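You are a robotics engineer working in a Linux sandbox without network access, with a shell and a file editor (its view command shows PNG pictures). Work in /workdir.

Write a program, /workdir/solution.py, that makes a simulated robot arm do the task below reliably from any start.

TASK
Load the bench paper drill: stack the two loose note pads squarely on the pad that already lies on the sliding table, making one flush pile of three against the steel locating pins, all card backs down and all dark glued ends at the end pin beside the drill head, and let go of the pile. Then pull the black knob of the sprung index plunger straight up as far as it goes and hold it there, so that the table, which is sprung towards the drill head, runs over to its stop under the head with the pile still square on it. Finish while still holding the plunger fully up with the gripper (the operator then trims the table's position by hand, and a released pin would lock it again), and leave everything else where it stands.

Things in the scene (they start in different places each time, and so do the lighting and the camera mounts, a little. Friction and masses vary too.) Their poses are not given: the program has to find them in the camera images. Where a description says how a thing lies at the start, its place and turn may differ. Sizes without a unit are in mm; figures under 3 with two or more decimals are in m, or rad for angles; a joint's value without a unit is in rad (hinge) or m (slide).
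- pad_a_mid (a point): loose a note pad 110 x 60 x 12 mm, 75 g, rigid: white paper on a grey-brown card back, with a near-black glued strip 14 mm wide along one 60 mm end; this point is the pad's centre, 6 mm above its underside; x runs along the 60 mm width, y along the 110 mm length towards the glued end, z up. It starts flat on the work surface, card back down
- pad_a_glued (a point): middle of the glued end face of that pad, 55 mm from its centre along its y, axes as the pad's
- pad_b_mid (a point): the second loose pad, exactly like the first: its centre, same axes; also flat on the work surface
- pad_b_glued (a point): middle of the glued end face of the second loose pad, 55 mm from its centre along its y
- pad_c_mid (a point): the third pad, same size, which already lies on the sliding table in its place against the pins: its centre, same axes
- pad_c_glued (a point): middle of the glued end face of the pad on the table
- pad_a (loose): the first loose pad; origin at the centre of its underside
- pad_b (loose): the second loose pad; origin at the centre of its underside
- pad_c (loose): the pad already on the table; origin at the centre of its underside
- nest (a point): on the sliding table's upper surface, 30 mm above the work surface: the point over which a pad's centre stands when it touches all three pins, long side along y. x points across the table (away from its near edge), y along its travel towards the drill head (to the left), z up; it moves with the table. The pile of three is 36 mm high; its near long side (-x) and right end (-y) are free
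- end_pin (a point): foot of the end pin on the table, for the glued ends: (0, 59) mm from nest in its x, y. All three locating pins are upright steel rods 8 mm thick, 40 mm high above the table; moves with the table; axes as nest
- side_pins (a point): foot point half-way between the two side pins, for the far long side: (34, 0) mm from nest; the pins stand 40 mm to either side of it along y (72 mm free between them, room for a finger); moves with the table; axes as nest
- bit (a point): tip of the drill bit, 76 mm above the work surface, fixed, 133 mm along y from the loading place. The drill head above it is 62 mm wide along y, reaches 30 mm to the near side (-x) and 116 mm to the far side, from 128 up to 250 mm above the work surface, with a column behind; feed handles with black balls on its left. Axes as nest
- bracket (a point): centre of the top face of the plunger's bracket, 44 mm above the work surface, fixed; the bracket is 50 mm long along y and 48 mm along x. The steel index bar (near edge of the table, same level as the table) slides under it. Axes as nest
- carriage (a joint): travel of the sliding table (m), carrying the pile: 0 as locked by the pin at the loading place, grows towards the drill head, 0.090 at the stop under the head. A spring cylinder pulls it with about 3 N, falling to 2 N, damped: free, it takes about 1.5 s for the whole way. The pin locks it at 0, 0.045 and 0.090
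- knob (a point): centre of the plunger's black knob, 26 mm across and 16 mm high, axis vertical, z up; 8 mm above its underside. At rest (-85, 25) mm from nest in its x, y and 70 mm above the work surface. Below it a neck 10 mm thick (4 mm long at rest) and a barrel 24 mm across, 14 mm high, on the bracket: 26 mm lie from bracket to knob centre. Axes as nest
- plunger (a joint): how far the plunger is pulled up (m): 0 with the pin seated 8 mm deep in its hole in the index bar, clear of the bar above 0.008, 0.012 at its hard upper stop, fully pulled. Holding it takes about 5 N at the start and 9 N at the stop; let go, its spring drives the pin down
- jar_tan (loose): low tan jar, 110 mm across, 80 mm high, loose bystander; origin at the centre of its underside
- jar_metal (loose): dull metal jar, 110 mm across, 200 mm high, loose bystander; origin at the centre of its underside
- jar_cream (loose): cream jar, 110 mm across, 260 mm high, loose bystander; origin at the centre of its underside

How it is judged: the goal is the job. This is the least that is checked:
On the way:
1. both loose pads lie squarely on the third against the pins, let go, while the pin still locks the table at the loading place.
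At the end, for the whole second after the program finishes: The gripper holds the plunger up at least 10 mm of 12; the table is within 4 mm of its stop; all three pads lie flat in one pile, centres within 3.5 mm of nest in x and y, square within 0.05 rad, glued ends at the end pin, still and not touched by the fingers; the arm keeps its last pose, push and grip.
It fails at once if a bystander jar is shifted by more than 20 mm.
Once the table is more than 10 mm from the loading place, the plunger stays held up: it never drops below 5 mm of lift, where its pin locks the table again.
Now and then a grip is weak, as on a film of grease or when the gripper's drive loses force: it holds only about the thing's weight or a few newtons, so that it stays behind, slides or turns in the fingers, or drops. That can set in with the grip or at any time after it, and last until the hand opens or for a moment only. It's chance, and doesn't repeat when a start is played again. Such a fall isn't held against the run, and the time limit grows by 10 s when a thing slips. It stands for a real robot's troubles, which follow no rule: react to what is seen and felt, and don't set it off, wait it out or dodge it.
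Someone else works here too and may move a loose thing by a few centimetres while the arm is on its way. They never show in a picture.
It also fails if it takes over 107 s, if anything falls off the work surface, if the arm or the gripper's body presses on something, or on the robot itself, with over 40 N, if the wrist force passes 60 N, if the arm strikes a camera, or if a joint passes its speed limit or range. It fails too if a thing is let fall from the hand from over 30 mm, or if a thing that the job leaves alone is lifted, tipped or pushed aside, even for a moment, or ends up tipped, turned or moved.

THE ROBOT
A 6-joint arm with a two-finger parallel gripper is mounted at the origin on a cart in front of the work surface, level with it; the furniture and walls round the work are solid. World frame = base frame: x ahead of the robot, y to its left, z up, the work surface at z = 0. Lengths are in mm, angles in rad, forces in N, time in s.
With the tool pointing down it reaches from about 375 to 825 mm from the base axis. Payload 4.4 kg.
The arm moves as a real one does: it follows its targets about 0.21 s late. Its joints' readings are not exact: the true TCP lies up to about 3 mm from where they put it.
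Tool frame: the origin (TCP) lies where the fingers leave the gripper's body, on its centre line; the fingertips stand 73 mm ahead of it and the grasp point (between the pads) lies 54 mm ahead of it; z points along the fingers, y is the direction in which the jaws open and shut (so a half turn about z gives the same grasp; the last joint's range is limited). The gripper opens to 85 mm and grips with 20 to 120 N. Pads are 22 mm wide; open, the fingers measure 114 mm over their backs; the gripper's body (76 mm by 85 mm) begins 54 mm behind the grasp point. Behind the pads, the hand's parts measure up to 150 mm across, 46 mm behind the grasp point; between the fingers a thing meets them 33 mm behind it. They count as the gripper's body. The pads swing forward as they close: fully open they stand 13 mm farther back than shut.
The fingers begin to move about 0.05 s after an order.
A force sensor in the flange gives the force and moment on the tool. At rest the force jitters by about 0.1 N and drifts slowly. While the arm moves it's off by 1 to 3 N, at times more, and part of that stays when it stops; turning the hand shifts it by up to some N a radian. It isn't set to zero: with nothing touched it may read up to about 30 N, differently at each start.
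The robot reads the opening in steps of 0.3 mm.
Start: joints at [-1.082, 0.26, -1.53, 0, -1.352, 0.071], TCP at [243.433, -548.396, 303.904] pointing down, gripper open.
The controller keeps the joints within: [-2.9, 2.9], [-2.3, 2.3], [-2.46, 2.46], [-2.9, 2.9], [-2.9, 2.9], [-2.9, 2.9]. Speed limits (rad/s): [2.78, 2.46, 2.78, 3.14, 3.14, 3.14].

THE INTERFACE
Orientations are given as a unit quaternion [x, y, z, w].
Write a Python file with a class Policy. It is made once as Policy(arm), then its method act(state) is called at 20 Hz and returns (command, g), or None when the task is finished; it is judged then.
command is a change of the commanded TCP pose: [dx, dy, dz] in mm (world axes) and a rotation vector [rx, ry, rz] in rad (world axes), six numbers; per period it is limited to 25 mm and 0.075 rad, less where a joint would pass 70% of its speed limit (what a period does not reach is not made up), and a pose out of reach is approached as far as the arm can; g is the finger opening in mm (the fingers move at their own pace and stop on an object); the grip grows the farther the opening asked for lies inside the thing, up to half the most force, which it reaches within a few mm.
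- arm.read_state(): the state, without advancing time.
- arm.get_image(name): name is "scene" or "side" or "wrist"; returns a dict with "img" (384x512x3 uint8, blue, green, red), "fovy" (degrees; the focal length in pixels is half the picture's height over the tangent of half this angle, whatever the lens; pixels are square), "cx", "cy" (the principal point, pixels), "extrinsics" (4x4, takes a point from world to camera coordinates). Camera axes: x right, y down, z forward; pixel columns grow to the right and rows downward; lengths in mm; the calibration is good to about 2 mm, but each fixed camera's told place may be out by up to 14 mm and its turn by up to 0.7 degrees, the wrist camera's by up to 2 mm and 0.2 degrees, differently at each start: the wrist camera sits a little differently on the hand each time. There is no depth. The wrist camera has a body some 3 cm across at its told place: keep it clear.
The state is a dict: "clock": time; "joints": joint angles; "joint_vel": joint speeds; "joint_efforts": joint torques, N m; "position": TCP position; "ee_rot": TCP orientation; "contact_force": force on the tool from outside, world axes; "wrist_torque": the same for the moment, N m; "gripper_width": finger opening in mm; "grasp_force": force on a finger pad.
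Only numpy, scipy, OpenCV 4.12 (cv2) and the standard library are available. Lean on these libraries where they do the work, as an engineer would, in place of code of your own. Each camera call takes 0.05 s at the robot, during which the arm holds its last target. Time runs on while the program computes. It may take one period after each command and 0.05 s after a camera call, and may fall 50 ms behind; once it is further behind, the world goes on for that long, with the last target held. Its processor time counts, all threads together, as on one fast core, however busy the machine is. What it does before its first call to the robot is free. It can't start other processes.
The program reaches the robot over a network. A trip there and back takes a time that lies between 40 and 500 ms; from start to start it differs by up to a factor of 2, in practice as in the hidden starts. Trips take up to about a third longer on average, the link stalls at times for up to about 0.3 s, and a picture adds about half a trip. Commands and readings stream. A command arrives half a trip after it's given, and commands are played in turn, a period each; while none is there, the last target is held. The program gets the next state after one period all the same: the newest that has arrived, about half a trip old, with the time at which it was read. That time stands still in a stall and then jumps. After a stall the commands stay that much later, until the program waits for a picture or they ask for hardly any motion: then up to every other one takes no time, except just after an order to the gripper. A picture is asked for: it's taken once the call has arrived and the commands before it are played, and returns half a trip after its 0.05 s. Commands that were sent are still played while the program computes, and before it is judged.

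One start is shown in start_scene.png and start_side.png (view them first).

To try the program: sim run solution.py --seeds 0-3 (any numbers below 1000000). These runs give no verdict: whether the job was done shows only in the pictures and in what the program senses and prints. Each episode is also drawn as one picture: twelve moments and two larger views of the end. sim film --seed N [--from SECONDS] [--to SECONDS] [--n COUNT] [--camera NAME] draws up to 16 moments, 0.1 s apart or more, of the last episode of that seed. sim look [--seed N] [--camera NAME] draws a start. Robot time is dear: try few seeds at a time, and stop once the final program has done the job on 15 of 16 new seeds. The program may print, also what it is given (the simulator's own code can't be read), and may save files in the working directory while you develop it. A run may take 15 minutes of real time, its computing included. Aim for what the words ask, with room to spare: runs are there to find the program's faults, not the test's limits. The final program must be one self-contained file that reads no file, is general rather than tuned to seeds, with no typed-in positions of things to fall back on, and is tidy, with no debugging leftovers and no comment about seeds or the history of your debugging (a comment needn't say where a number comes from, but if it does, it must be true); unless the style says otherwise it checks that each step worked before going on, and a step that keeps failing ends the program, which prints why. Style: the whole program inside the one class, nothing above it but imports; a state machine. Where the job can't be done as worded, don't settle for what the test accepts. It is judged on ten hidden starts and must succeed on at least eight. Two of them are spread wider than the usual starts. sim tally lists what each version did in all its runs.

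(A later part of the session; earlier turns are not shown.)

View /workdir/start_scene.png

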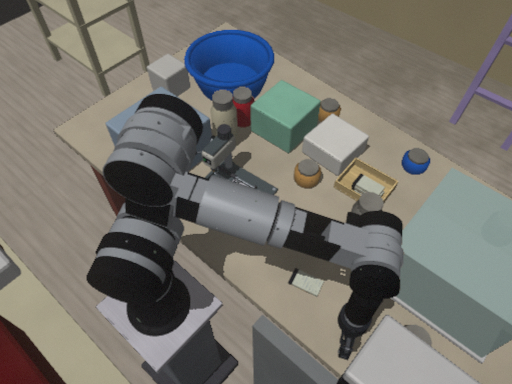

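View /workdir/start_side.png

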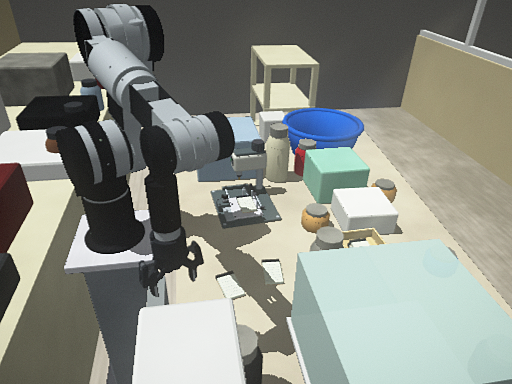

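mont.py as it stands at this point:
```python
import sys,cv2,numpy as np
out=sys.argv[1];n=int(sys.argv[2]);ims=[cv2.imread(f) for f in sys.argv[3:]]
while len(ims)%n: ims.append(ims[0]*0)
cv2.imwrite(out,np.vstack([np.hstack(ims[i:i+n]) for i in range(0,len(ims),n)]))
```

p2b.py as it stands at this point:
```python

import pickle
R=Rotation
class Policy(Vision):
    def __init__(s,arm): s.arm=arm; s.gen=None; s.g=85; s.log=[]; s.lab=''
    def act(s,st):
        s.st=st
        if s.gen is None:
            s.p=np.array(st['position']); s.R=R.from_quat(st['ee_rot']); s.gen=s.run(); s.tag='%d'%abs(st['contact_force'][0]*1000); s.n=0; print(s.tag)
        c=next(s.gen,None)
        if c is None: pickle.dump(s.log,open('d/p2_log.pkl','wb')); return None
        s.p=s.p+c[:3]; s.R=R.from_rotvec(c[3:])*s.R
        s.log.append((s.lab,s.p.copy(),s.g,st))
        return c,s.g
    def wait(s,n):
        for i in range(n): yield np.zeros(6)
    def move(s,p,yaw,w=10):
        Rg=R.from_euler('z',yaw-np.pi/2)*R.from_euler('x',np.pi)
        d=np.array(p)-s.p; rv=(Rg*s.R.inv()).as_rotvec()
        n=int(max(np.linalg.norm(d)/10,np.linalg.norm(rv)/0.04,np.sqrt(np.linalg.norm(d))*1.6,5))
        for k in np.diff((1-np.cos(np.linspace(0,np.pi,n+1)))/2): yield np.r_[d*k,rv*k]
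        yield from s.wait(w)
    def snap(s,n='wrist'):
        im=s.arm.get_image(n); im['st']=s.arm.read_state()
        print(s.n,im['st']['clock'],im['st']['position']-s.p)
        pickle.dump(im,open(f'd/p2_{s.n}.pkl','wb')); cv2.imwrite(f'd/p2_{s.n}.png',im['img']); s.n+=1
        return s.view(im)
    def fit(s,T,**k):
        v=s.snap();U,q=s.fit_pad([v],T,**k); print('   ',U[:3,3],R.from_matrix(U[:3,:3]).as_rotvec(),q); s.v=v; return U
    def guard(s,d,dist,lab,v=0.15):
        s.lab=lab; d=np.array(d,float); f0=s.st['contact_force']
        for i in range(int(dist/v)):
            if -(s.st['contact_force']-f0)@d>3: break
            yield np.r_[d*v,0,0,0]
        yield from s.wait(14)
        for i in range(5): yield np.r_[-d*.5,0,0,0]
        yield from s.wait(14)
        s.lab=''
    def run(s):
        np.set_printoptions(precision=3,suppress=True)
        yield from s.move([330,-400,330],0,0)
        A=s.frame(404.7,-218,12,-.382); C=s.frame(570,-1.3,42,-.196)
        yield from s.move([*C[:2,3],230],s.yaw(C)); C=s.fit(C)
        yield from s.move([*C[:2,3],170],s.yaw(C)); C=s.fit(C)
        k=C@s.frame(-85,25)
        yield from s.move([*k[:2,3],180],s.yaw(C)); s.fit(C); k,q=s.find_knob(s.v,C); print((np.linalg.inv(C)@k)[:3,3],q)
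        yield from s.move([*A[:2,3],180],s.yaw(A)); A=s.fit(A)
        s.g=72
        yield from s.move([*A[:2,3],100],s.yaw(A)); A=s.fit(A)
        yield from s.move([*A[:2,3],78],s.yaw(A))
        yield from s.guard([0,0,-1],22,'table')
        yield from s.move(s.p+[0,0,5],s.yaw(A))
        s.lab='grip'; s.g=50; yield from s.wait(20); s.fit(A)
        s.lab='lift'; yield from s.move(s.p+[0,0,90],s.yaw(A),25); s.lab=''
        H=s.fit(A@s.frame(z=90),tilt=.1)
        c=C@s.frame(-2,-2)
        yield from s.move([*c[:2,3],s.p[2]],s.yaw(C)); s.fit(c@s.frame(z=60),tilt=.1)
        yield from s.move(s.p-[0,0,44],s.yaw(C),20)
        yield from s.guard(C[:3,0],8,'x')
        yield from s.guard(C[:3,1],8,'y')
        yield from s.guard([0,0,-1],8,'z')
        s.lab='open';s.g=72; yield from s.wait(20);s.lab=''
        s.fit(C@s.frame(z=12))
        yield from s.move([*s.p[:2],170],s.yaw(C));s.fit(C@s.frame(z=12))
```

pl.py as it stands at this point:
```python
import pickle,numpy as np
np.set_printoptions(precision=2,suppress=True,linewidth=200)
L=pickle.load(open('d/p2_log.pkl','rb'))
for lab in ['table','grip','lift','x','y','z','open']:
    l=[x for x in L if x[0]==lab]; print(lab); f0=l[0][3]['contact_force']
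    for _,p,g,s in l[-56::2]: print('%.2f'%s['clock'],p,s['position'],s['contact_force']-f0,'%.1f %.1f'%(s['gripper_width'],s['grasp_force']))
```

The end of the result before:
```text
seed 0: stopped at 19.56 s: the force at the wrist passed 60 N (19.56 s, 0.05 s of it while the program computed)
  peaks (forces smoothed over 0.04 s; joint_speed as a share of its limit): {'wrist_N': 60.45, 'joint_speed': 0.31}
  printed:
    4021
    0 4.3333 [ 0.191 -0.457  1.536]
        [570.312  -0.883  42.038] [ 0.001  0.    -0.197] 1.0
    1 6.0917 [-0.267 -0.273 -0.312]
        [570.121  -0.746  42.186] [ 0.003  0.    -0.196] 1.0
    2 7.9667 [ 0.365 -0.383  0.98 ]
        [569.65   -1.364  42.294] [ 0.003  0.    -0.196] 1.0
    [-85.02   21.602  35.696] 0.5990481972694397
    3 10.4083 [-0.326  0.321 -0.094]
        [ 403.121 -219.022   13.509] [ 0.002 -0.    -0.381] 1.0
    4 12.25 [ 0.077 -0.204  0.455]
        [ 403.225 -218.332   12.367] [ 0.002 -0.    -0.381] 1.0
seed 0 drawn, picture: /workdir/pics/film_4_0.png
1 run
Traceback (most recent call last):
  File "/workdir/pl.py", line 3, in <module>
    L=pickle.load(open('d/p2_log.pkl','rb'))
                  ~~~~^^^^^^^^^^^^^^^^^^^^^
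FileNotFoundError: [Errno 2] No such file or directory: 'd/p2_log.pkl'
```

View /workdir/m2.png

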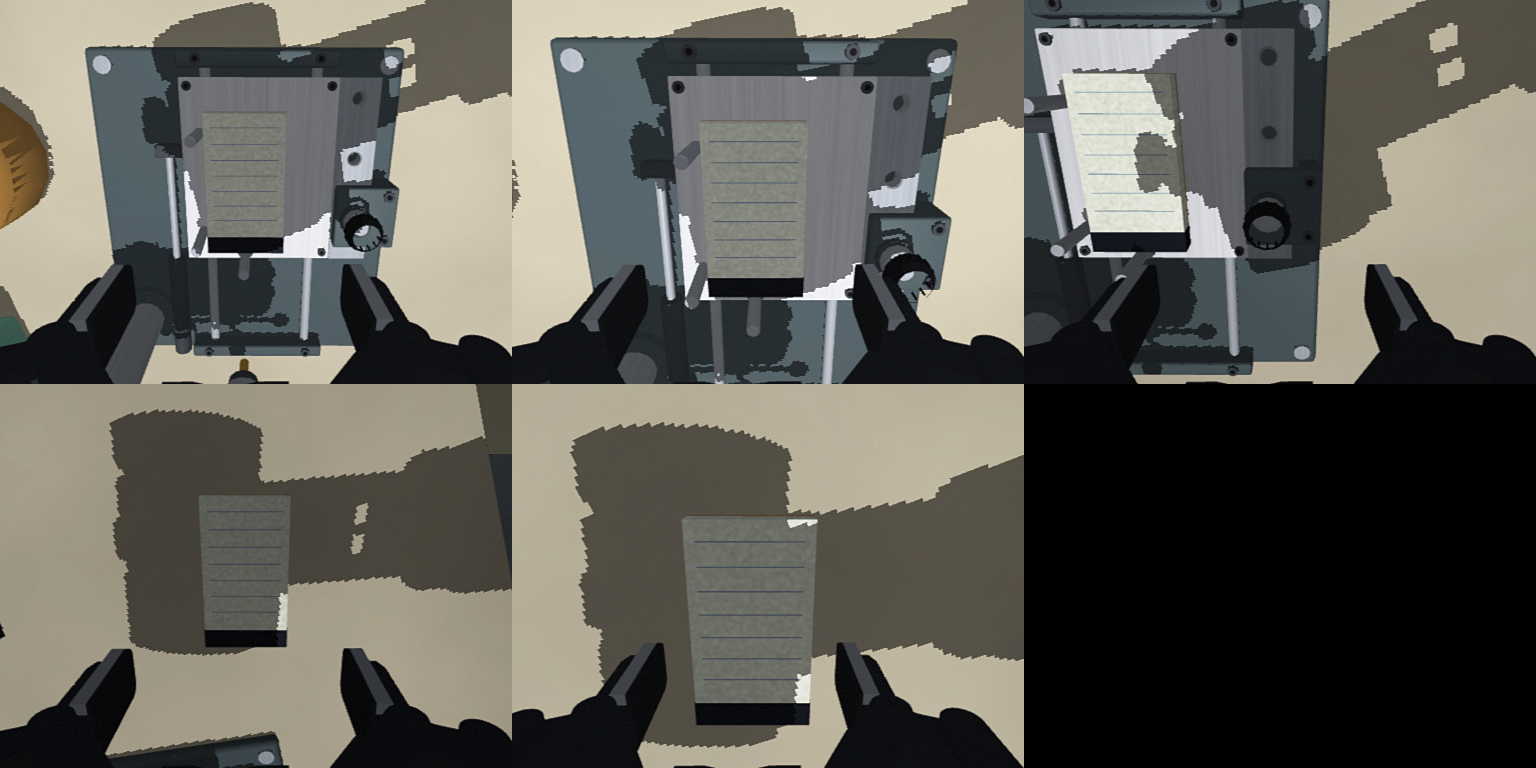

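```bash
cd /workdir; python3 - <<'E'
s=open('p2b.py').read()
s=s.replace("s.log.append((s.lab,s.p.copy(),s.g,st))","f=open('d/p2_log.pk','ab');pickle.dump((s.lab,s.p.copy(),s.g,st),f);f.close()")
s=s.replace("v=0.15","v=0.05").replace("d>3:","d>1.5:").replace("[*A[:2,3],78],s.yaw(A))","[*A[:2,3],67],s.yaw(A),20)").replace("-d*.5","-d*.2").replace("[0,0,5]","[0,0,5.5]").replace("[0,0,44]","[0,0,45]")
s=s.replace("        yield from s.move([*C[:2,3],230],s.yaw(C)); C=s.fit(C)\n","        yield from s.move([*C[:2,3],230],s.yaw(C),0)\n")
s+='''        s.g=45
        yield from s.move([*k[:2,3],170],s.yaw(C));s.snap()
        k=C@s.frame(-85,24)
        yield from s.move([*k[:2,3],133],s.yaw(C));s.snap()
        s.lab='kgrip'; s.g=30; yield from s.wait(10)
        for g in np.arange(30,21,-.25): s.g=g; yield from s.wait(1)
        yield from s.wait(14)
        s.lab='pull'; yield from s.move(s.p+[0,0,10.5],s.yaw(C),20)
        yield from s.guard([0,0,1],5,'stop'); s.snap()
'''
open('p2b.py','w').write(s)
s=open('pl.py').read()
s=s.replace("L=pickle.load(open('d/p2_log.pkl','rb'))","L=[];f=open('d/p2_log.pk','rb')\nwhile f.peek(): L.append(pickle.load(f))").replace("'open']","'open','kgrip','pull','stop']")
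open('pl.py','w').write(s)
E
cat vis.py p2b.py > p2.py; sim run p2.py --seeds 0; python3 mont.py m2.png 3 d/p2_{4..11}.png; python3 pl.py
```

View /workdir/m2.png

```text
seed 0: ran (63.28 s, 0.11 s of it while the program computed)
  peaks (forces smoothed over 0.04 s; joint_speed as a share of its limit): {'wrist_N': 46.32, 'joint_speed': 0.31}
  printed:
    4021
    0 4.95 [ 0.53  -0.212  0.574]
        [569.94   -1.391  42.933] [ 0.004  0.    -0.196] 0.9183673469387755
    1 6.8667 [ 0.15  -0.424  0.294]
        [569.614  -1.315  42.409] [ 0.004  0.    -0.196] 1.0
    [-85.021  22.129  34.923] 0.5951710343360901
    2 9.3417 [-0.355  0.299 -0.116]
        [ 403.116 -219.021   13.486] [ 0.002 -0.    -0.381] 1.0
    3 11.1333 [-0.077 -0.14   0.101]
        [ 403.222 -218.309   12.502] [ 0.003  0.    -0.381] 1.0
    4 22.0583 [ 0.288 -0.187  1.031]
        [ 402.74  -218.063   12.155] [ 0.004  0.    -0.381] 0.7755102040816326
    5 24.7833 [-0.061 -0.113  0.224]
        [ 402.47  -217.89   100.992] [ 0.005  0.001 -0.383] 0.6938775510204082
    6 27.3083 [ 0.241 -0.431  1.28 ]
        [566.612  -5.337 105.485] [-0.052  0.021 -0.187] 0.6326530612244898
    7 45.1167 [0.232 0.755 0.554]
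        [569.531  -2.115  54.871] [ 0.011  0.    -0.195] 0.8571428571428571
    8 46.8333 [-0.22   0.005  0.162]
        [569.857  -1.504  55.174] [ 0.008 -0.    -0.195] 0.9795918367346939
    9 48.675 [ 0.177 -0.463  0.495]
    10 50.25 [ 0.073 -0.272  0.545]
    11 61.775 [ 0.494 -0.302 -2.705]
seed 0 drawn, picture: /workdir/pics/film_5_0.png
1 run
table
16.90 [ 403.22 -218.31   62.7 ] [ 403.43 -218.46   64.15] [0.64 0.05 0.1 ] 72.1 0.0
16.99 [ 403.22 -218.31   62.6 ] [ 403.35 -218.45   64.01] [ 0.51 -0.54  0.22] 72.1 0.0
17.10 [ 403.22 -218.31   62.5 ] [ 403.09 -218.35   63.57] [0.4  0.22 0.53] 72.1 0.0
17.20 [ 403.22 -218.31   62.4 ] [ 403.35 -218.44   63.28] [ 0.26 -0.46  0.14] 72.1 0.0
17.29 [ 403.22 -218.31   62.3 ] [ 403.29 -218.43   63.22] [ 0.11 -0.74  0.15] 72.1 0.0
17.40 [ 403.22 -218.31   62.2 ] [ 403.31 -218.42   63.23] [-0.21 -0.41  0.26] 72.1 0.0
17.50 [ 403.22 -218.31   62.1 ] [ 403.28 -218.44   63.23] [-0.09 -0.46  0.09] 72.1 0.0
17.58 [ 403.22 -218.31   62.  ] [ 403.32 -218.46   63.25] [-0.03 -0.31  0.17] 72.1 0.0
17.70 [ 403.22 -218.31   61.9 ] [ 403.31 -218.44   63.24] [ 0.25 -0.29 -0.  ] 72.1 0.0
17.79 [ 403.22 -218.31   61.8 ] [ 403.31 -218.43   63.22] [ 0.01 -0.34 -0.19] 72.1 0.0
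17.89 [ 403.22 -218.31   61.7 ] [ 403.72 -218.6    63.2 ] [ 0.19  0.1  -0.18] 72.1 0.0
17.98 [ 403.22 -218.31   61.6 ] [ 403.58 -218.55   62.91] [ 0.   -0.24  0.07] 72.1 0.0
18.10 [ 403.22 -218.31   61.6 ] [ 403.45 -218.52   62.65] [ 3.17 -0.7  17.8 ] 72.1 8.8
18.20 [ 403.22 -218.31   61.6 ] [ 403.47 -218.49   62.64] [ 3.08 -0.41 17.94] 72.1 8.9
18.30 [ 403.22 -218.31   61.6 ] [ 403.45 -218.48   62.65] [ 3.42 -0.68 18.11] 72.1 8.9
18.40 [ 403.22 -218.31   61.6 ] [ 403.46 -218.48   62.64] [ 3.3  -0.56 17.95] 72.1 8.9
18.50 [ 403.22 -218.31   61.6 ] [ 403.47 -218.51   62.65] [ 2.97 -0.82 18.19] 72.1 8.9
18.59 [ 403.22 -218.31   61.6 ] [ 403.46 -218.49   62.65] [ 3.   -0.52 18.32] 72.1 8.9
18.70 [ 403.22 -218.31   61.6 ] [ 403.52 -218.52   62.65] [-0.53  1.17 21.32] 72.1 10.5
18.80 [ 403.22 -218.31   62.  ] [ 403.55 -218.52   62.65] [-0.78  1.16 20.89] 72.1 10.5
18.88 [ 403.22 -218.31   62.4 ] [ 403.51 -218.54   62.63] [-0.53  1.17 21.54] 72.1 10.5
18.99 [ 403.22 -218.31   62.6 ] [ 403.55 -218.55   62.67] [-0.81  1.03 21.33] 72.1 10.5
19.09 [ 403.22 -218.31   62.6 ] [ 403.54 -218.53   62.64] [-0.8   0.98 21.22] 72.1 10.5
19.18 [ 403.22 -218.31   62.6 ] [ 403.52 -218.53   62.63] [-0.85  0.96 21.59] 72.1 10.5
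19.30 [ 403.22 -218.31   62.6 ] [ 403.56 -218.54   62.67] [-0.91  1.16 21.4 ] 72.1 10.5
19.40 [ 403.22 -218.31   62.6 ] [ 403.55 -218.52   62.65] [-0.92  0.9  21.4 ] 72.1 10.5
19.49 [ 403.22 -218.31   62.6 ] [ 403.51 -218.52   62.62] [-0.48  0.9  21.36] 72.1 10.5
19.57 [ 403.22 -218.31   62.6 ] [ 403.56 -218.56   62.66] [-0.56  1.32 21.27] 72.1 10.5
grip
20.43 [ 403.22 -218.31   68.1 ] [ 403.58 -218.55   62.8 ] [0. 0. 0.] 72.1 4.1
20.52 [ 403.22 -218.31   68.1 ] [ 403.22 -218.39   63.39] [ 1.77 -1.45 -8.23] 72.1 0.0
20.64 [ 403.22 -218.31   68.1 ] [ 402.7  -218.19   64.92] [ 1.63 -1.56 -9.04] 72.1 0.0
20.75 [ 403.22 -218.31   68.1 ] [ 403.06 -218.34   66.78] [ 0.75 -1.01 -8.38] 72.1 0.0
20.84 [ 403.22 -218.31   68.1 ] [ 403.42 -218.49   67.98] [ 0.96 -1.45 -8.34] 72.1 0.0
20.94 [ 403.22 -218.31   68.1 ] [ 403.5  -218.54   68.55] [ 0.61 -1.35 -9.02] 65.0 0.0
21.05 [ 403.22 -218.31   68.1 ] [ 403.43 -218.5    68.92] [ 1.15  0.45 26.52] 58.1 56.2
21.12 [ 403.22 -218.31   68.1 ] [ 403.46 -218.51   69.07] [-2.37  1.24 10.95] 57.9 59.6
21.23 [ 403.22 -218.31   68.1 ] [ 403.45 -218.5    69.1 ] [-2.46  1.23 10.79] 57.9 59.7
21.33 [ 403.22 -218.31   68.1 ] [ 403.45 -218.48   69.09] [-2.24  1.07 10.77] 57.9 59.7
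lift
21.44 [ 403.22 -218.31   69.08] [ 403.48 -218.51   69.11] [0. 0. 0.] 57.9 59.7
22.15 [ 403.22 -218.31   76.69] [ 403.49 -218.5    69.11] [-0.27  0.16 -0.31] 57.9 59.7
22.25 [ 403.22 -218.31   90.6 ] [ 403.49 -218.51   69.12] [-0.04 -0.19 -0.41] 57.9 59.7
22.36 [ 403.22 -218.31  108.4 ] [ 403.47 -218.5    69.11] [-0.03  0.18  0.01] 57.9 59.7
22.46 [ 403.22 -218.31  127.01] [ 403.46 -218.51   69.1 ] [ 0.16  0.22 -0.35] 57.9 59.7
22.56 [ 403.22 -218.31  143.21] [ 403.45 -218.5    69.11] [ 2.55 -1.39 -2.08] 57.9 60.0
22.66 [ 403.22 -218.31  154.21] [ 402.44 -218.05   70.05] [  3.39  -2.53 -20.98] 57.6 64.0
22.76 [ 403.22 -218.31  158.1 ] [ 400.54 -217.27   74.96] [  3.14  -1.97 -20.43] 57.6 64.0
22.86 [ 403.22 -218.31  158.1 ] [ 399.27 -216.72   85.92] [  4.48  -1.36 -22.14] 57.6 64.0
22.95 [ 403.22 -218.31  158.1 ] [ 399.92 -217.    101.11] [  2.61  -1.63 -20.92] 57.6 64.0
23.05 [ 403.22 -218.31  158.1 ] [ 401.64 -217.75  120.15] [  2.34  -2.63 -19.27] 57.6 64.0
23.15 [ 403.22 -218.31  158.1 ] [ 403.   -218.35  137.75] [  3.39  -1.52 -20.43] 57.6 64.0
23.26 [ 403.22 -218.31  158.1 ] [ 404.03 -218.79  151.78] [  3.19  -2.02 -19.67] 57.6 64.0
23.36 [ 403.22 -218.31  158.1 ] [ 404.51 -219.    157.75] [  3.89  -2.21 -20.01] 57.6 64.0
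23.45 [ 403.22 -218.31  158.1 ] [ 403.95 -218.73  158.63] [  3.34  -2.11 -20.55] 57.6 64.0
23.56 [ 403.22 -218.31  158.1 ] [ 403.28 -218.45  158.71] [  4.24  -2.34 -20.41] 57.6 64.0
23.66 [ 403.22 -218.31  158.1 ] [ 403.21 -218.43  158.89] [  3.78  -2.76 -20.78] 57.6 64.0
23.75 [ 403.22 -218.31  158.1 ] [ 403.33 -218.49  159.  ] [  3.38  -2.6  -20.7 ] 57.6 64.0
23.82 [ 403.22 -218.31  158.1 ] [ 403.34 -218.48  158.84] [  4.22  -2.56 -20.38] 57.6 64.0
23.95 [ 403.22 -218.31  158.1 ] [ 403.21 -218.44  158.44] [  4.11  -2.42 -20.92] 57.6 64.0
x
31.06 [569.84  -3.41 113.1 ] [569.56  -3.05 113.59] [-0.39 -0.82  0.29] 57.6 64.0
31.15 [569.94  -3.43 113.1 ] [569.67  -3.03 113.64] [-0.15 -0.86  0.38] 57.6 64.0
31.26 [570.04  -3.45 113.1 ] [569.97  -2.99 113.89] [-0.05 -0.55 -0.26] 57.6 64.0
31.36 [570.14  -3.47 113.1 ] [570.18  -3.   114.03] [-0.21 -0.68 -0.09] 57.6 64.0
31.46 [570.24  -3.49 113.1 ] [570.22  -3.   113.86] [-0.64 -0.48  0.09] 57.6 64.0
31.55 [570.33  -3.51 113.1 ] [570.16  -3.01 113.49] [-0.4  -0.67  0.24] 57.6 64.0
31.65 [570.43  -3.53 113.1 ] [570.19  -3.   113.29] [-0.56 -0.85  0.1 ] 57.6 64.0
31.76 [570.53  -3.55 113.1 ] [570.33  -3.01 113.32] [-1.32 -0.38  0.05] 57.6 63.9
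31.86 [570.63  -3.57 113.1 ] [570.38  -2.99 113.41] [-0.39 -0.43  0.13] 57.6 64.0
31.95 [570.73  -3.59 113.1 ] [570.27  -3.   113.57] [-0.69 -0.45 -0.15] 57.6 64.0
32.06 [570.82  -3.61 113.1 ] [570.4   -3.21 113.73] [-1.08  0.17  0.2 ] 57.6 64.0
32.13 [570.92  -3.63 113.1 ] [570.45  -3.56 113.83] [-1.3   0.1  -0.05] 57.6 64.0
32.25 [570.92  -3.63 113.1 ] [570.49  -3.85 113.92] [-1.8   0.31 -0.46] 57.6 64.0
32.33 [570.92  -3.63 113.1 ] [570.58  -3.83 113.92] [-2.31  0.35 -0.06] 57.6 64.0
32.44 [570.92  -3.63 113.1 ] [570.58  -3.83 113.53] [-2.21  0.15  0.56] 57.6 64.0
32.56 [570.92  -3.63 113.1 ] [570.69  -3.82 113.36] [-2.55 -0.02  0.54] 57.6 64.0
32.65 [570.92  -3.63 113.1 ] [570.77  -3.84 113.36] [-3.33 -0.48  0.6 ] 57.6 64.0
32.76 [570.92  -3.63 113.1 ] [570.85  -3.81 113.43] [-4.26 -0.16  0.76] 57.6 63.9
32.85 [570.92  -3.63 113.1 ] [570.85  -3.83 113.43] [-5.16 -0.29  0.45] 57.6 63.9
32.96 [570.53  -3.55 113.1 ] [570.89  -3.8  113.47] [-4.96 -0.1  -0.12] 57.6 63.9
33.06 [570.14  -3.47 113.1 ] [570.95  -3.81 113.51] [-5.75 -0.08  0.26] 57.6 63.9
33.14 [569.94  -3.43 113.1 ] [570.76  -3.81 113.55] [-3.61  0.11  0.  ] 57.6 64.0
33.25 [569.94  -3.43 113.1 ] [570.82  -3.8  113.61] [-4.13  0.12  0.21] 57.6 64.0
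33.35 [569.94  -3.43 113.1 ] [570.83  -3.82 113.62] [-3.91 -0.08  0.05] 57.6 64.0
33.45 [569.94  -3.43 113.1 ] [570.83  -3.82 113.62] [-4.3   0.16  0.13] 57.6 64.0
33.55 [569.94  -3.43 113.1 ] [570.81  -3.8  113.6 ] [-3.98  0.   -0.03] 57.6 64.0
33.63 [569.94  -3.43 113.1 ] [570.81  -3.81 113.61] [-4.22  0.1  -0.09] 57.6 64.0
33.73 [569.94  -3.43 113.1 ] [570.8   -3.84 113.58] [-4.25  0.1   0.43] 57.6 64.0
y
36.76 [570.52  -0.54 113.11] [570.4   -1.4  114.08] [ 4.01 -0.52  0.18] 57.6 64.2
36.86 [570.54  -0.44 113.11] [570.37  -1.31 114.06] [ 3.87 -0.68  0.35] 57.6 64.2
36.95 [570.56  -0.34 113.11] [570.31  -1.24 113.9 ] [ 4.56 -0.15  0.41] 57.6 64.2
37.05 [570.58  -0.24 113.11] [570.13  -1.16 113.38] [ 4.35 -0.85 -0.26] 57.6 64.2
37.16 [570.6   -0.14 113.11] [569.93  -1.07 112.95] [ 4.25 -0.52  0.43] 57.6 64.2
37.26 [570.61  -0.05 113.11] [569.89  -0.96 112.89] [ 4.53 -0.86  0.67] 57.6 64.2
37.35 [570.63   0.05 113.11] [569.88  -0.9  112.88] [ 4.08 -0.92  0.2 ] 57.6 64.2
37.46 [570.65   0.15 113.11] [569.88  -0.81 112.87] [ 4.59 -1.18  0.62] 57.6 64.2
37.55 [570.67   0.25 113.11] [569.9   -0.68 112.87] [ 4.75 -1.17  0.18] 57.6 64.2
37.65 [570.69   0.35 113.11] [569.93  -0.59 112.9 ] [ 4.4  -1.18  0.69] 57.6 64.2
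37.73 [570.71   0.44 113.11] [569.88  -0.5  112.85] [ 4.45 -1.34  0.35] 57.6 64.2
37.86 [570.73   0.54 113.11] [569.91  -0.41 112.9 ] [ 4.14 -2.08  0.36] 57.6 64.2
37.95 [570.73   0.54 113.11] [569.89  -0.35 112.86] [ 4.3  -2.24  0.65] 57.6 64.2
38.03 [570.73   0.54 113.11] [569.9   -0.3  112.87] [ 4.28 -2.8   0.07] 57.6 64.2
38.15 [570.73   0.54 113.11] [569.89  -0.23 112.85] [ 4.32 -4.24  0.29] 57.6 64.2
38.26 [570.73   0.54 113.11] [570.03  -0.12 112.98] [ 1.92 -5.15 -0.69] 57.6 64.1
38.34 [570.73   0.54 113.11] [570.56  -0.04 113.38] [ 1.62 -7.36 -0.63] 57.6 64.1
38.46 [570.73   0.54 113.11] [570.74  -0.05 113.49] [ 1.34 -7.74 -0.78] 57.6 64.2
38.56 [570.73   0.54 113.11] [570.75  -0.06 113.52] [ 1.01 -7.97 -0.88] 57.6 64.2
38.65 [570.65   0.15 113.11] [570.77  -0.04 113.56] [ 0.88 -7.65 -1.07] 57.6 64.2
38.74 [570.58  -0.24 113.11] [570.76  -0.05 113.54] [ 0.48 -7.7  -0.94] 57.6 64.2
38.84 [570.54  -0.44 113.11] [570.75  -0.03 113.52] [ 0.64 -7.77 -0.94] 57.6 64.2
38.96 [570.54  -0.44 113.11] [570.72  -0.04 113.49] [ 1.14 -7.64 -0.69] 57.6 64.2
39.02 [570.54  -0.44 113.11] [570.72  -0.04 113.47] [ 0.94 -7.65 -0.81] 57.6 64.2
39.12 [570.54  -0.44 113.11] [570.73  -0.07 113.5 ] [ 0.64 -7.61 -0.92] 57.6 64.2
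39.25 [570.54  -0.44 113.11] [570.76  -0.05 113.53] [ 0.69 -7.67 -0.78] 57.6 64.2
39.36 [570.54  -0.44 113.11] [570.75  -0.03 113.53] [ 0.76 -7.47 -0.84] 57.6 64.2
39.45 [570.54  -0.44 113.11] [570.74  -0.04 113.52] [ 0.59 -7.76 -0.96] 57.6 64.2
z
40.70 [570.54  -0.44 111.91] [570.77  -0.03 113.54] [0.07 0.05 0.07] 57.6 64.2
40.81 [570.54  -0.44 111.81] [570.75  -0.05 113.52] [0.25 0.14 0.07] 57.6 64.2
40.90 [570.54  -0.44 111.71] [570.73  -0.05 113.5 ] [0.21 0.06 0.32] 57.6 64.2
40.99 [570.54  -0.44 111.61] [570.71  -0.05 113.49] [-0.06  0.17  0.13] 57.6 64.2
41.11 [570.54  -0.44 111.51] [570.75  -0.07 113.52] [0.13 0.17 0.26] 57.6 64.2
41.20 [570.54  -0.44 111.41] [570.71  -0.06 113.49] [0.03 0.42 0.13] 57.6 64.2
41.31 [570.54  -0.44 111.31] [570.77  -0.04 113.54] [0.07 0.33 0.12] 57.6 64.2
41.41 [570.54  -0.44 111.21] [570.75  -0.03 113.53] [-0.09  0.37  0.47] 57.6 64.2
41.51 [570.54  -0.44 111.11] [570.75  -0.02 113.5 ] [-0.02  0.39  0.11] 57.6 64.2
41.61 [570.54  -0.44 111.01] [570.76  -0.04 113.53] [0.04 0.34 0.33] 57.6 64.2
41.70 [570.54  -0.44 110.91] [570.73  -0.03 113.42] [1.13 0.55 0.84] 57.6 64.2
41.81 [570.54  -0.44 110.81] [570.61  -0.06 113.06] [3.45 0.77 1.41] 57.6 64.4
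41.90 [570.54  -0.44 110.81] [570.54  -0.04 112.86] [4.11 0.55 2.11] 57.6 64.4
42.00 [570.54  -0.44 110.81] [570.51  -0.06 112.8 ] [4.4  0.99 2.48] 57.6 64.4
42.11 [570.54  -0.44 110.81] [570.5   -0.05 112.78] [4.43 0.8  2.25] 57.6 64.4
42.18 [570.54  -0.44 110.81] [570.48  -0.06 112.73] [4.06 0.91 2.17] 57.6 64.4
42.31 [570.54  -0.44 110.81] [570.41  -0.08 112.6 ] [4.25 1.19 2.16] 57.6 64.4
42.41 [570.54  -0.44 110.81] [570.41  -0.05 112.54] [4.11 1.32 2.24] 57.6 64.4
42.50 [570.54  -0.44 110.81] [570.37  -0.03 112.48] [3.65 1.2  2.05] 57.6 64.5
42.61 [570.54  -0.44 111.21] [570.38  -0.06 112.48] [3.47 1.36 2.63] 57.6 64.4
42.71 [570.54  -0.44 111.61] [570.35  -0.09 112.45] [3.72 1.17 2.68] 57.6 64.4
42.81 [570.54  -0.44 111.81] [570.36  -0.07 112.48] [3.85 1.5  2.34] 57.6 64.4
42.89 [570.54  -0.44 111.81] [570.31  -0.05 112.42] [3.91 1.38 2.68] 57.6 64.4
43.01 [570.54  -0.44 111.81] [570.33  -0.06 112.44] [3.36 1.47 2.48] 57.6 64.4
43.10 [570.54  -0.44 111.81] [570.37  -0.05 112.46] [3.91 1.04 2.43] 57.6 64.4
43.21 [570.54  -0.44 111.81] [570.35  -0.04 112.47] [3.73 1.25 2.24] 57.6 64.4
43.29 [570.54  -0.44 111.81] [570.35  -0.05 112.46] [3.73 1.33 2.45] 57.6 64.4
43.41 [570.54  -0.44 111.81] [570.36  -0.07 112.47] [3.56 1.72 2.15] 57.6 64.4
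open
43.51 [570.54  -0.44 111.81] [570.34  -0.08 112.44] [0. 0. 0.] 57.6 64.4
43.61 [570.54  -0.44 111.81] [570.35  -0.08 112.46] [-0.09 -0.33  0.27] 57.6 64.4
43.68 [570.54  -0.44 111.81] [570.35  -0.05 112.47] [-0.24  0.1   0.09] 57.6 64.4
43.81 [570.54  -0.44 111.81] [570.33  -0.08 112.44] [ 0.01 -0.36  0.14] 57.6 64.4
43.88 [570.54  -0.44 111.81] [570.38  -0.09 112.47] [ 0.24 -0.22  0.05] 57.6 64.4
43.99 [570.54  -0.44 111.81] [570.35  -0.03 112.47] [0.02 4.98 0.34] 63.3 0.0
44.10 [570.54  -0.44 111.81] [570.34  -0.04 112.45] [ 0.17  5.32 -0.15] 72.1 0.0
44.21 [570.54  -0.44 111.81] [570.36  -0.01 112.44] [-0.24  5.42 -0.42] 72.1 0.0
44.31 [570.54  -0.44 111.81] [570.69  -0.   112.47] [ 0.29  6.14 -0.19] 72.1 0.0
44.39 [570.54  -0.44 111.81] [570.87   0.02 112.48] [-0.45  5.71 -0.91] 72.1 0.0
kgrip
50.46 [491.25  38.72 133.  ] [491.42  38.47 133.78] [-0.39  0.01  0.18] 45.0 0.0
50.56 [491.25  38.72 133.  ] [491.42  38.45 133.78] [-0.19  0.05 -0.07] 45.0 0.0
50.66 [491.25  38.72 133.  ] [491.43  38.46 133.79] [ 0.11 -0.04  0.23] 45.0 0.0
50.73 [491.25  38.72 133.  ] [491.43  38.47 133.79] [-0.47 -0.1   0.1 ] 35.5 0.0
50.73 [491.25  38.72 133.  ] [491.43  38.47 133.79] [-0.47 -0.1   0.1 ] 35.5 0.0
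50.96 [491.25  38.72 133.  ] [491.45  38.47 133.82] [-0.39 -0.1   0.4 ] 30.0 0.0
51.06 [491.25  38.72 133.  ] [491.44  38.5  133.81] [-0.18 -0.27 -0.08] 30.0 0.0
51.16 [491.25  38.72 133.  ] [491.46  38.45 133.81] [-0.24 -0.06  0.21] 30.0 0.0
51.26 [491.25  38.72 133.  ] [491.43  38.46 133.8 ] [-0.25 -0.    0.17] 30.0 0.0
51.36 [491.25  38.72 133.  ] [491.42  38.49 133.79] [-0.18 -0.23 -0.02] 29.8 0.0
51.46 [491.25  38.72 133.  ] [491.41  38.48 133.79] [-0.42 -0.   -0.11] 29.2 0.0
51.56 [491.25  38.72 133.  ] [491.44  38.44 133.79] [-0.29 -0.02 -0.02] 28.7 0.0
51.62 [491.25  38.72 133.  ] [491.43  38.46 133.78] [-0.09 -0.26  0.25] 28.4 0.0
51.74 [491.25  38.72 133.  ] [491.48  38.45 133.82] [ 2.73 -0.86  0.74] 27.8 1.4
51.85 [491.25  38.72 133.  ] [491.7   38.5  133.83] [ 2.13 -2.59  1.25] 27.3 1.3
51.94 [491.25  38.72 133.  ] [491.74  38.47 133.84] [ 5.33 -3.71  2.02] 26.8 3.2
52.06 [491.25  38.72 133.  ] [491.97  38.51 133.85] [ 6.08 -5.62  2.76] 26.2 3.7
52.13 [491.25  38.72 133.  ] [492.06  38.5  133.86] [ 7.84 -7.18  3.49] 25.9 4.8
52.24 [491.25  38.72 133.  ] [492.13  38.49 133.87] [ 8.69 -8.71  4.78] 25.4 8.0
52.36 [491.25  38.72 133.  ] [492.15  38.5  133.88] [ 9.06 -9.52  7.74] 24.8 15.7
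52.46 [491.25  38.72 133.  ] [492.16  38.5  133.91] [  9.03 -10.01  10.99] 24.6 22.9
52.56 [491.25  38.72 133.  ] [492.21  38.5  133.93] [  8.9  -10.48  14.37] 24.3 30.5
52.65 [491.25  38.72 133.  ] [492.23  38.5  133.98] [  8.59 -10.2   16.83] 24.0 36.5
52.76 [491.25  38.72 133.  ] [492.21  38.5  133.96] [  7.94 -10.57  21.19] 23.8 46.9
52.85 [491.25  38.72 133.  ] [492.22  38.49 133.98] [  7.54 -10.83  23.85] 23.5 53.2
52.95 [491.25  38.72 133.  ] [492.22  38.49 133.98] [  6.93 -10.95  25.86] 23.2 57.5
53.05 [491.25  38.72 133.  ] [492.21  38.49 133.96] [  7.09 -10.91  25.9 ] 23.2 57.5
53.16 [491.25  38.72 133.  ] [492.23  38.5  133.98] [  6.98 -10.96  25.91] 23.2 57.5
pull
53.25 [491.25  38.72 134.  ] [492.21  38.49 133.96] [0. 0. 0.] 23.2 57.5
53.36 [491.25  38.72 139.87] [492.23  38.47 133.97] [ 0.19  0.   -0.21] 23.2 57.5
53.46 [491.25  38.72 143.5 ] [492.21  38.5  133.97] [0.27 0.09 0.27] 23.2 57.5
53.56 [491.25  38.72 143.5 ] [492.24  38.5  133.99] [ 0.03 -0.01 -0.21] 23.2 57.5
53.65 [491.25  38.72 143.5 ] [492.2   38.47 133.96] [ 0.01 -0.02 -0.01] 23.2 57.5
53.76 [491.25  38.72 143.5 ] [492.22  38.51 133.98] [ 0.05  0.19 -0.28] 23.2 57.5
53.86 [491.25  38.72 143.5 ] [492.25  38.5  134.11] [ -0.95  -0.7  -10.84] 23.2 58.0
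53.93 [491.25  38.72 143.5 ] [492.21  38.5  134.95] [ -0.51  -1.8  -32.27] 22.9 59.2
54.05 [491.25  38.72 143.5 ] [492.05  38.46 137.75] [  6.47   0.04 -32.22] 22.9 59.2
54.16 [491.25  38.72 143.5 ] [491.96  38.47 139.92] [  6.2    0.03 -32.85] 22.9 59.2
54.26 [491.25  38.72 143.5 ] [491.92  38.45 140.65] [  7.07  -0.23 -33.14] 22.9 59.2
54.36 [491.25  38.72 143.5 ] [491.9   38.44 140.67] [  8.32   0.54 -33.44] 22.9 59.2
54.46 [491.25  38.72 143.5 ] [491.9   38.47 140.71] [  8.81   0.66 -33.8 ] 22.9 59.2
stop
58.33 [491.25  38.72 147.4 ] [491.73  38.42 142.97] [ 7.28  1.77 -0.23] 22.9 59.6
58.46 [491.25  38.72 147.5 ] [491.74  38.43 143.11] [ 8.83  1.82 -0.22] 22.9 59.6
58.56 [491.25  38.72 147.6 ] [491.74  38.43 143.17] [ 7.75  1.41 -0.07] 22.9 59.5
58.62 [491.25  38.72 147.7 ] [491.69  38.43 143.2 ] [ 9.19  2.   -0.38] 22.9 59.6
58.75 [491.25  38.72 147.8 ] [491.71  38.42 143.35] [ 9.46  2.18 -0.63] 22.9 59.6
58.86 [491.25  38.72 147.9 ] [491.74  38.43 143.44] [ 7.66  1.98 -0.75] 22.9 59.5
58.95 [491.25  38.72 148.  ] [491.69  38.42 143.51] [11.7   2.75 -0.73] 22.9 59.7
59.05 [491.25  38.72 148.1 ] [491.7   38.42 143.6 ] [10.18  2.55 -0.51] 22.9 59.6
59.15 [491.25  38.72 148.2 ] [491.71  38.43 143.66] [ 8.68  1.97 -0.53] 22.9 59.6
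59.25 [491.25  38.72 148.3 ] [491.65  38.4  143.74] [12.63  2.68 -0.9 ] 22.9 59.7
59.36 [491.25  38.72 148.4 ] [491.69  38.44 143.85] [10.67  2.37 -0.64] 22.9 59.6
59.46 [491.25  38.72 148.5 ] [491.7   38.41 143.92] [ 9.4   2.17 -1.04] 22.9 59.6
59.54 [491.25  38.72 148.5 ] [491.61  38.41 143.95] [13.24  2.65 -0.85] 22.9 59.7
59.65 [491.25  38.72 148.5 ] [491.64  38.4  144.07] [11.72  2.43 -0.66] 22.9 59.6
59.75 [491.25  38.72 148.5 ] [491.67  38.39 144.14] [10.48  2.26 -1.15] 22.9 59.6
59.85 [491.25  38.72 148.5 ] [491.66  38.42 144.28] [11.71  2.32 -1.33] 22.9 59.6
59.94 [491.25  38.72 148.5 ] [491.73  38.46 144.64] [ 9.11  1.38 -1.17] 22.9 59.5
60.05 [491.25  38.72 148.5 ] [491.72  38.42 144.72] [ 9.62  1.56 -1.39] 22.9 59.5
60.16 [491.25  38.72 148.5 ] [491.7   38.42 144.76] [ 9.88  1.45 -1.46] 22.9 59.5
60.24 [491.25  38.72 148.1 ] [491.77  38.43 144.79] [ 9.48  1.65 -1.43] 22.9 59.5
60.34 [491.25  38.72 147.7 ] [491.74  38.4  144.8 ] [ 9.76  1.87 -1.22] 22.9 59.5
60.46 [491.25  38.72 147.5 ] [491.74  38.44 144.81] [ 9.46  1.85 -1.25] 22.9 59.5
60.56 [491.25  38.72 147.5 ] [491.75  38.43 144.79] [ 9.35  1.46 -1.46] 22.9 59.5
60.65 [491.25  38.72 147.5 ] [491.74  38.42 144.79] [ 9.65  1.36 -1.4 ] 22.9 59.5
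60.73 [491.25  38.72 147.5 ] [491.75  38.43 144.8 ] [ 9.6   1.62 -1.28] 22.9 59.5
60.84 [491.25  38.72 147.5 ] [491.77  38.42 144.79] [ 9.87  1.6  -1.01] 22.9 59.5
60.93 [491.25  38.72 147.5 ] [491.77  38.43 144.82] [ 9.79  1.55 -1.39] 22.9 59.5
61.05 [491.25  38.72 147.5 ] [491.73  38.43 144.8 ] [ 9.83  1.69 -1.26] 22.9 59.5
```

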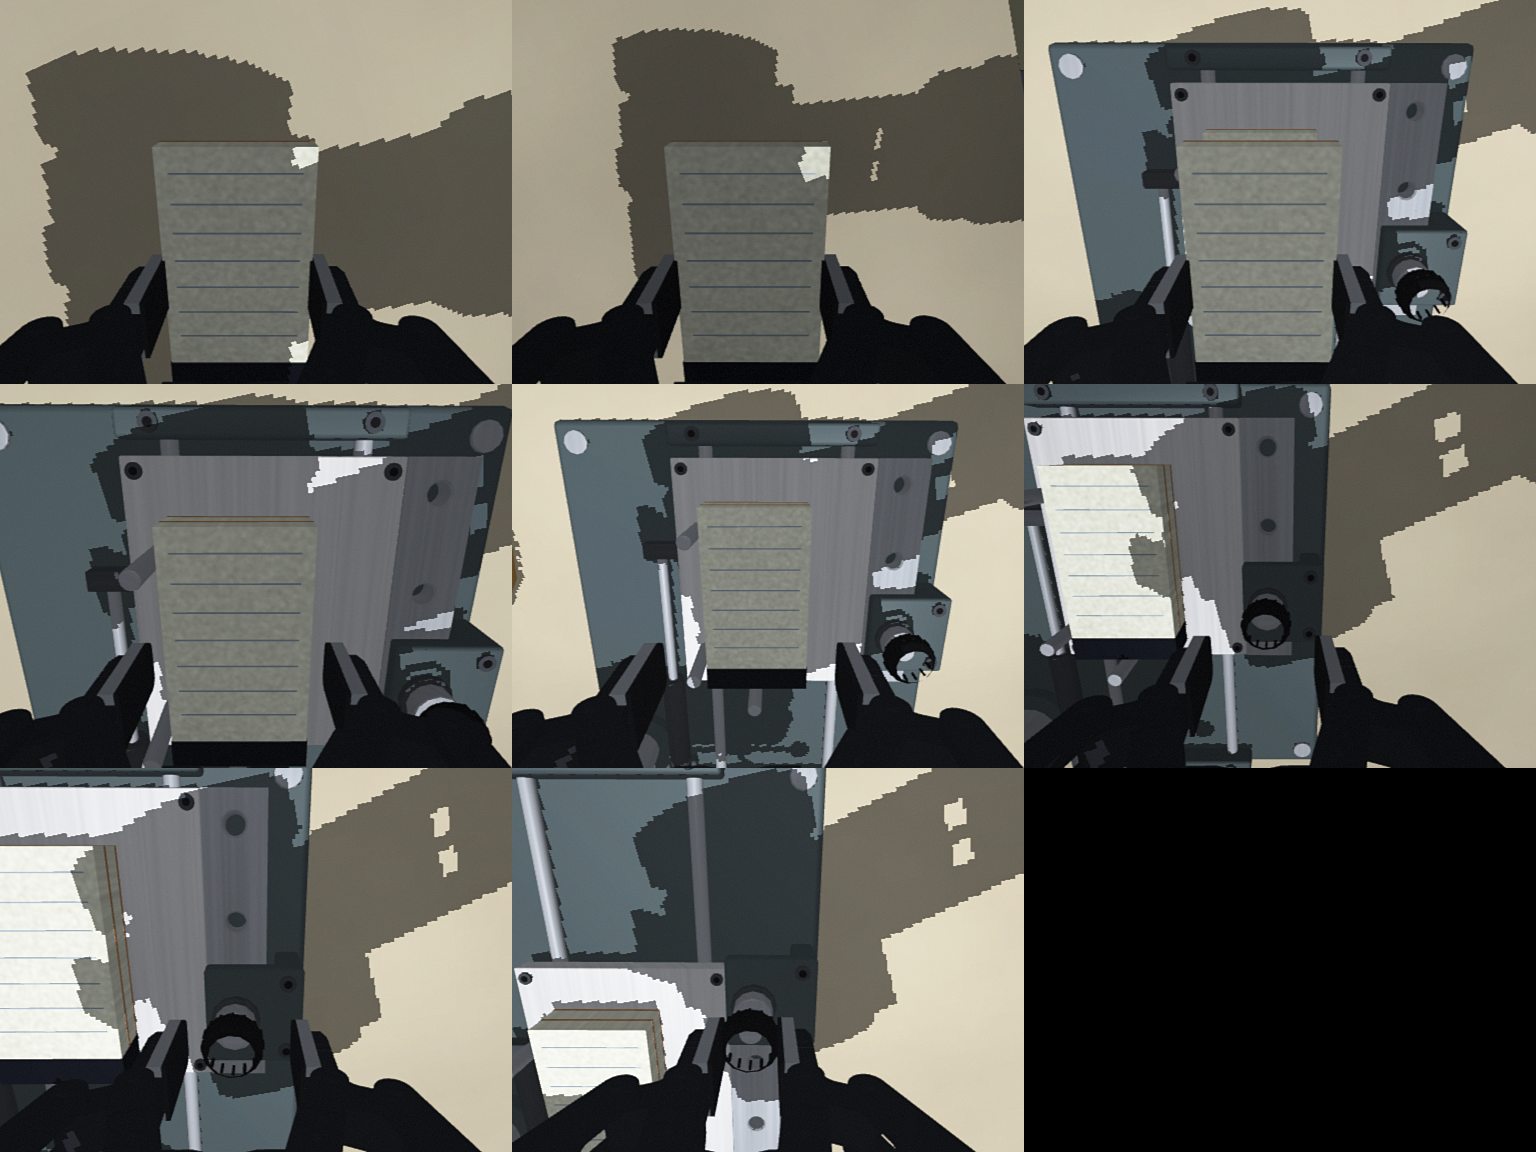

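```bash
cd /workdir; python3 -c "import matplotlib" ; cat > plot.py <<'E'
import numpy as np,cv2
def plot(t,rows,out,W=1700,H=260):
    ims=[]
    for name,Y,lo,hi in rows:
        im=np.full((H,W,3),255,np.uint8); Y=np.array(Y).reshape(len(t),-1)
        X=(np.array(t)-t[0])/(t[-1]-t[0])*(W-1)
        for v in np.linspace(lo,hi,11):
            y=int((hi-v)/(hi-lo)*(H-1)); cv2.line(im,(0,y),(W,y),(225,)*3); cv2.putText(im,'%g'%round(v,2),(0,y),0,.35,(0,0,0))
        for s in range(int(t[0])+1,int(t[-1])+1,2):
            x=int((s-t[0])/(t[-1]-t[0])*(W-1)); cv2.line(im,(x,0),(x,H),(225,)*3); cv2.putText(im,str(s),(x,H-3),0,.35,(0,0,0))
        for k in range(Y.shape[1]): cv2.polylines(im,[np.c_[X,(hi-Y[:,k])/(hi-lo)*(H-1)].astype(np.int32)],False,[(0,0,255),(0,160,0),(255,0,0)][k])
        cv2.putText(im,name,(60,15),0,.5,(0,0,0)); im[-1]=0; ims.append(im)
    cv2.imwrite(out,np.vstack(ims))
if __name__=='__main__':
    import pickle
    L=[];f=open('d/p2_log.pk','rb')
    while f.peek(): L.append(pickle.load(f))
    plot([l[3]['clock'] for l in L],[('err',[l[3]['position']-l[1] for l in L],-5,5),('F',[l[3]['contact_force']-L[60][3]['contact_force'] for l in L],-25,25),('z',[l[1][2] for l in L],50,250)],'m1.png',H=380)
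E
python3 plot.py; python3 - <<'E'
import cv2,numpy as np
o=[cv2.resize((255*(cv2.imread(f'/workdir/d/p2_{n}.png')[y:y+140,170:310]/255)**.6).astype(np.uint8),None,fx=4,fy=4,interpolation=cv2.INTER_CUBIC) for n,y in((9,170),(10,200),(11,200))]
cv2.imwrite('/workdir/m2.png',np.hstack(o))
E
```

View /workdir/m1.png

View /workdir/m2.png

```text
Traceback (most recent call last):
  File "<string>", line 1, in <module>
    import matplotlib
ModuleNotFoundError: No module named 'matplotlib'
```

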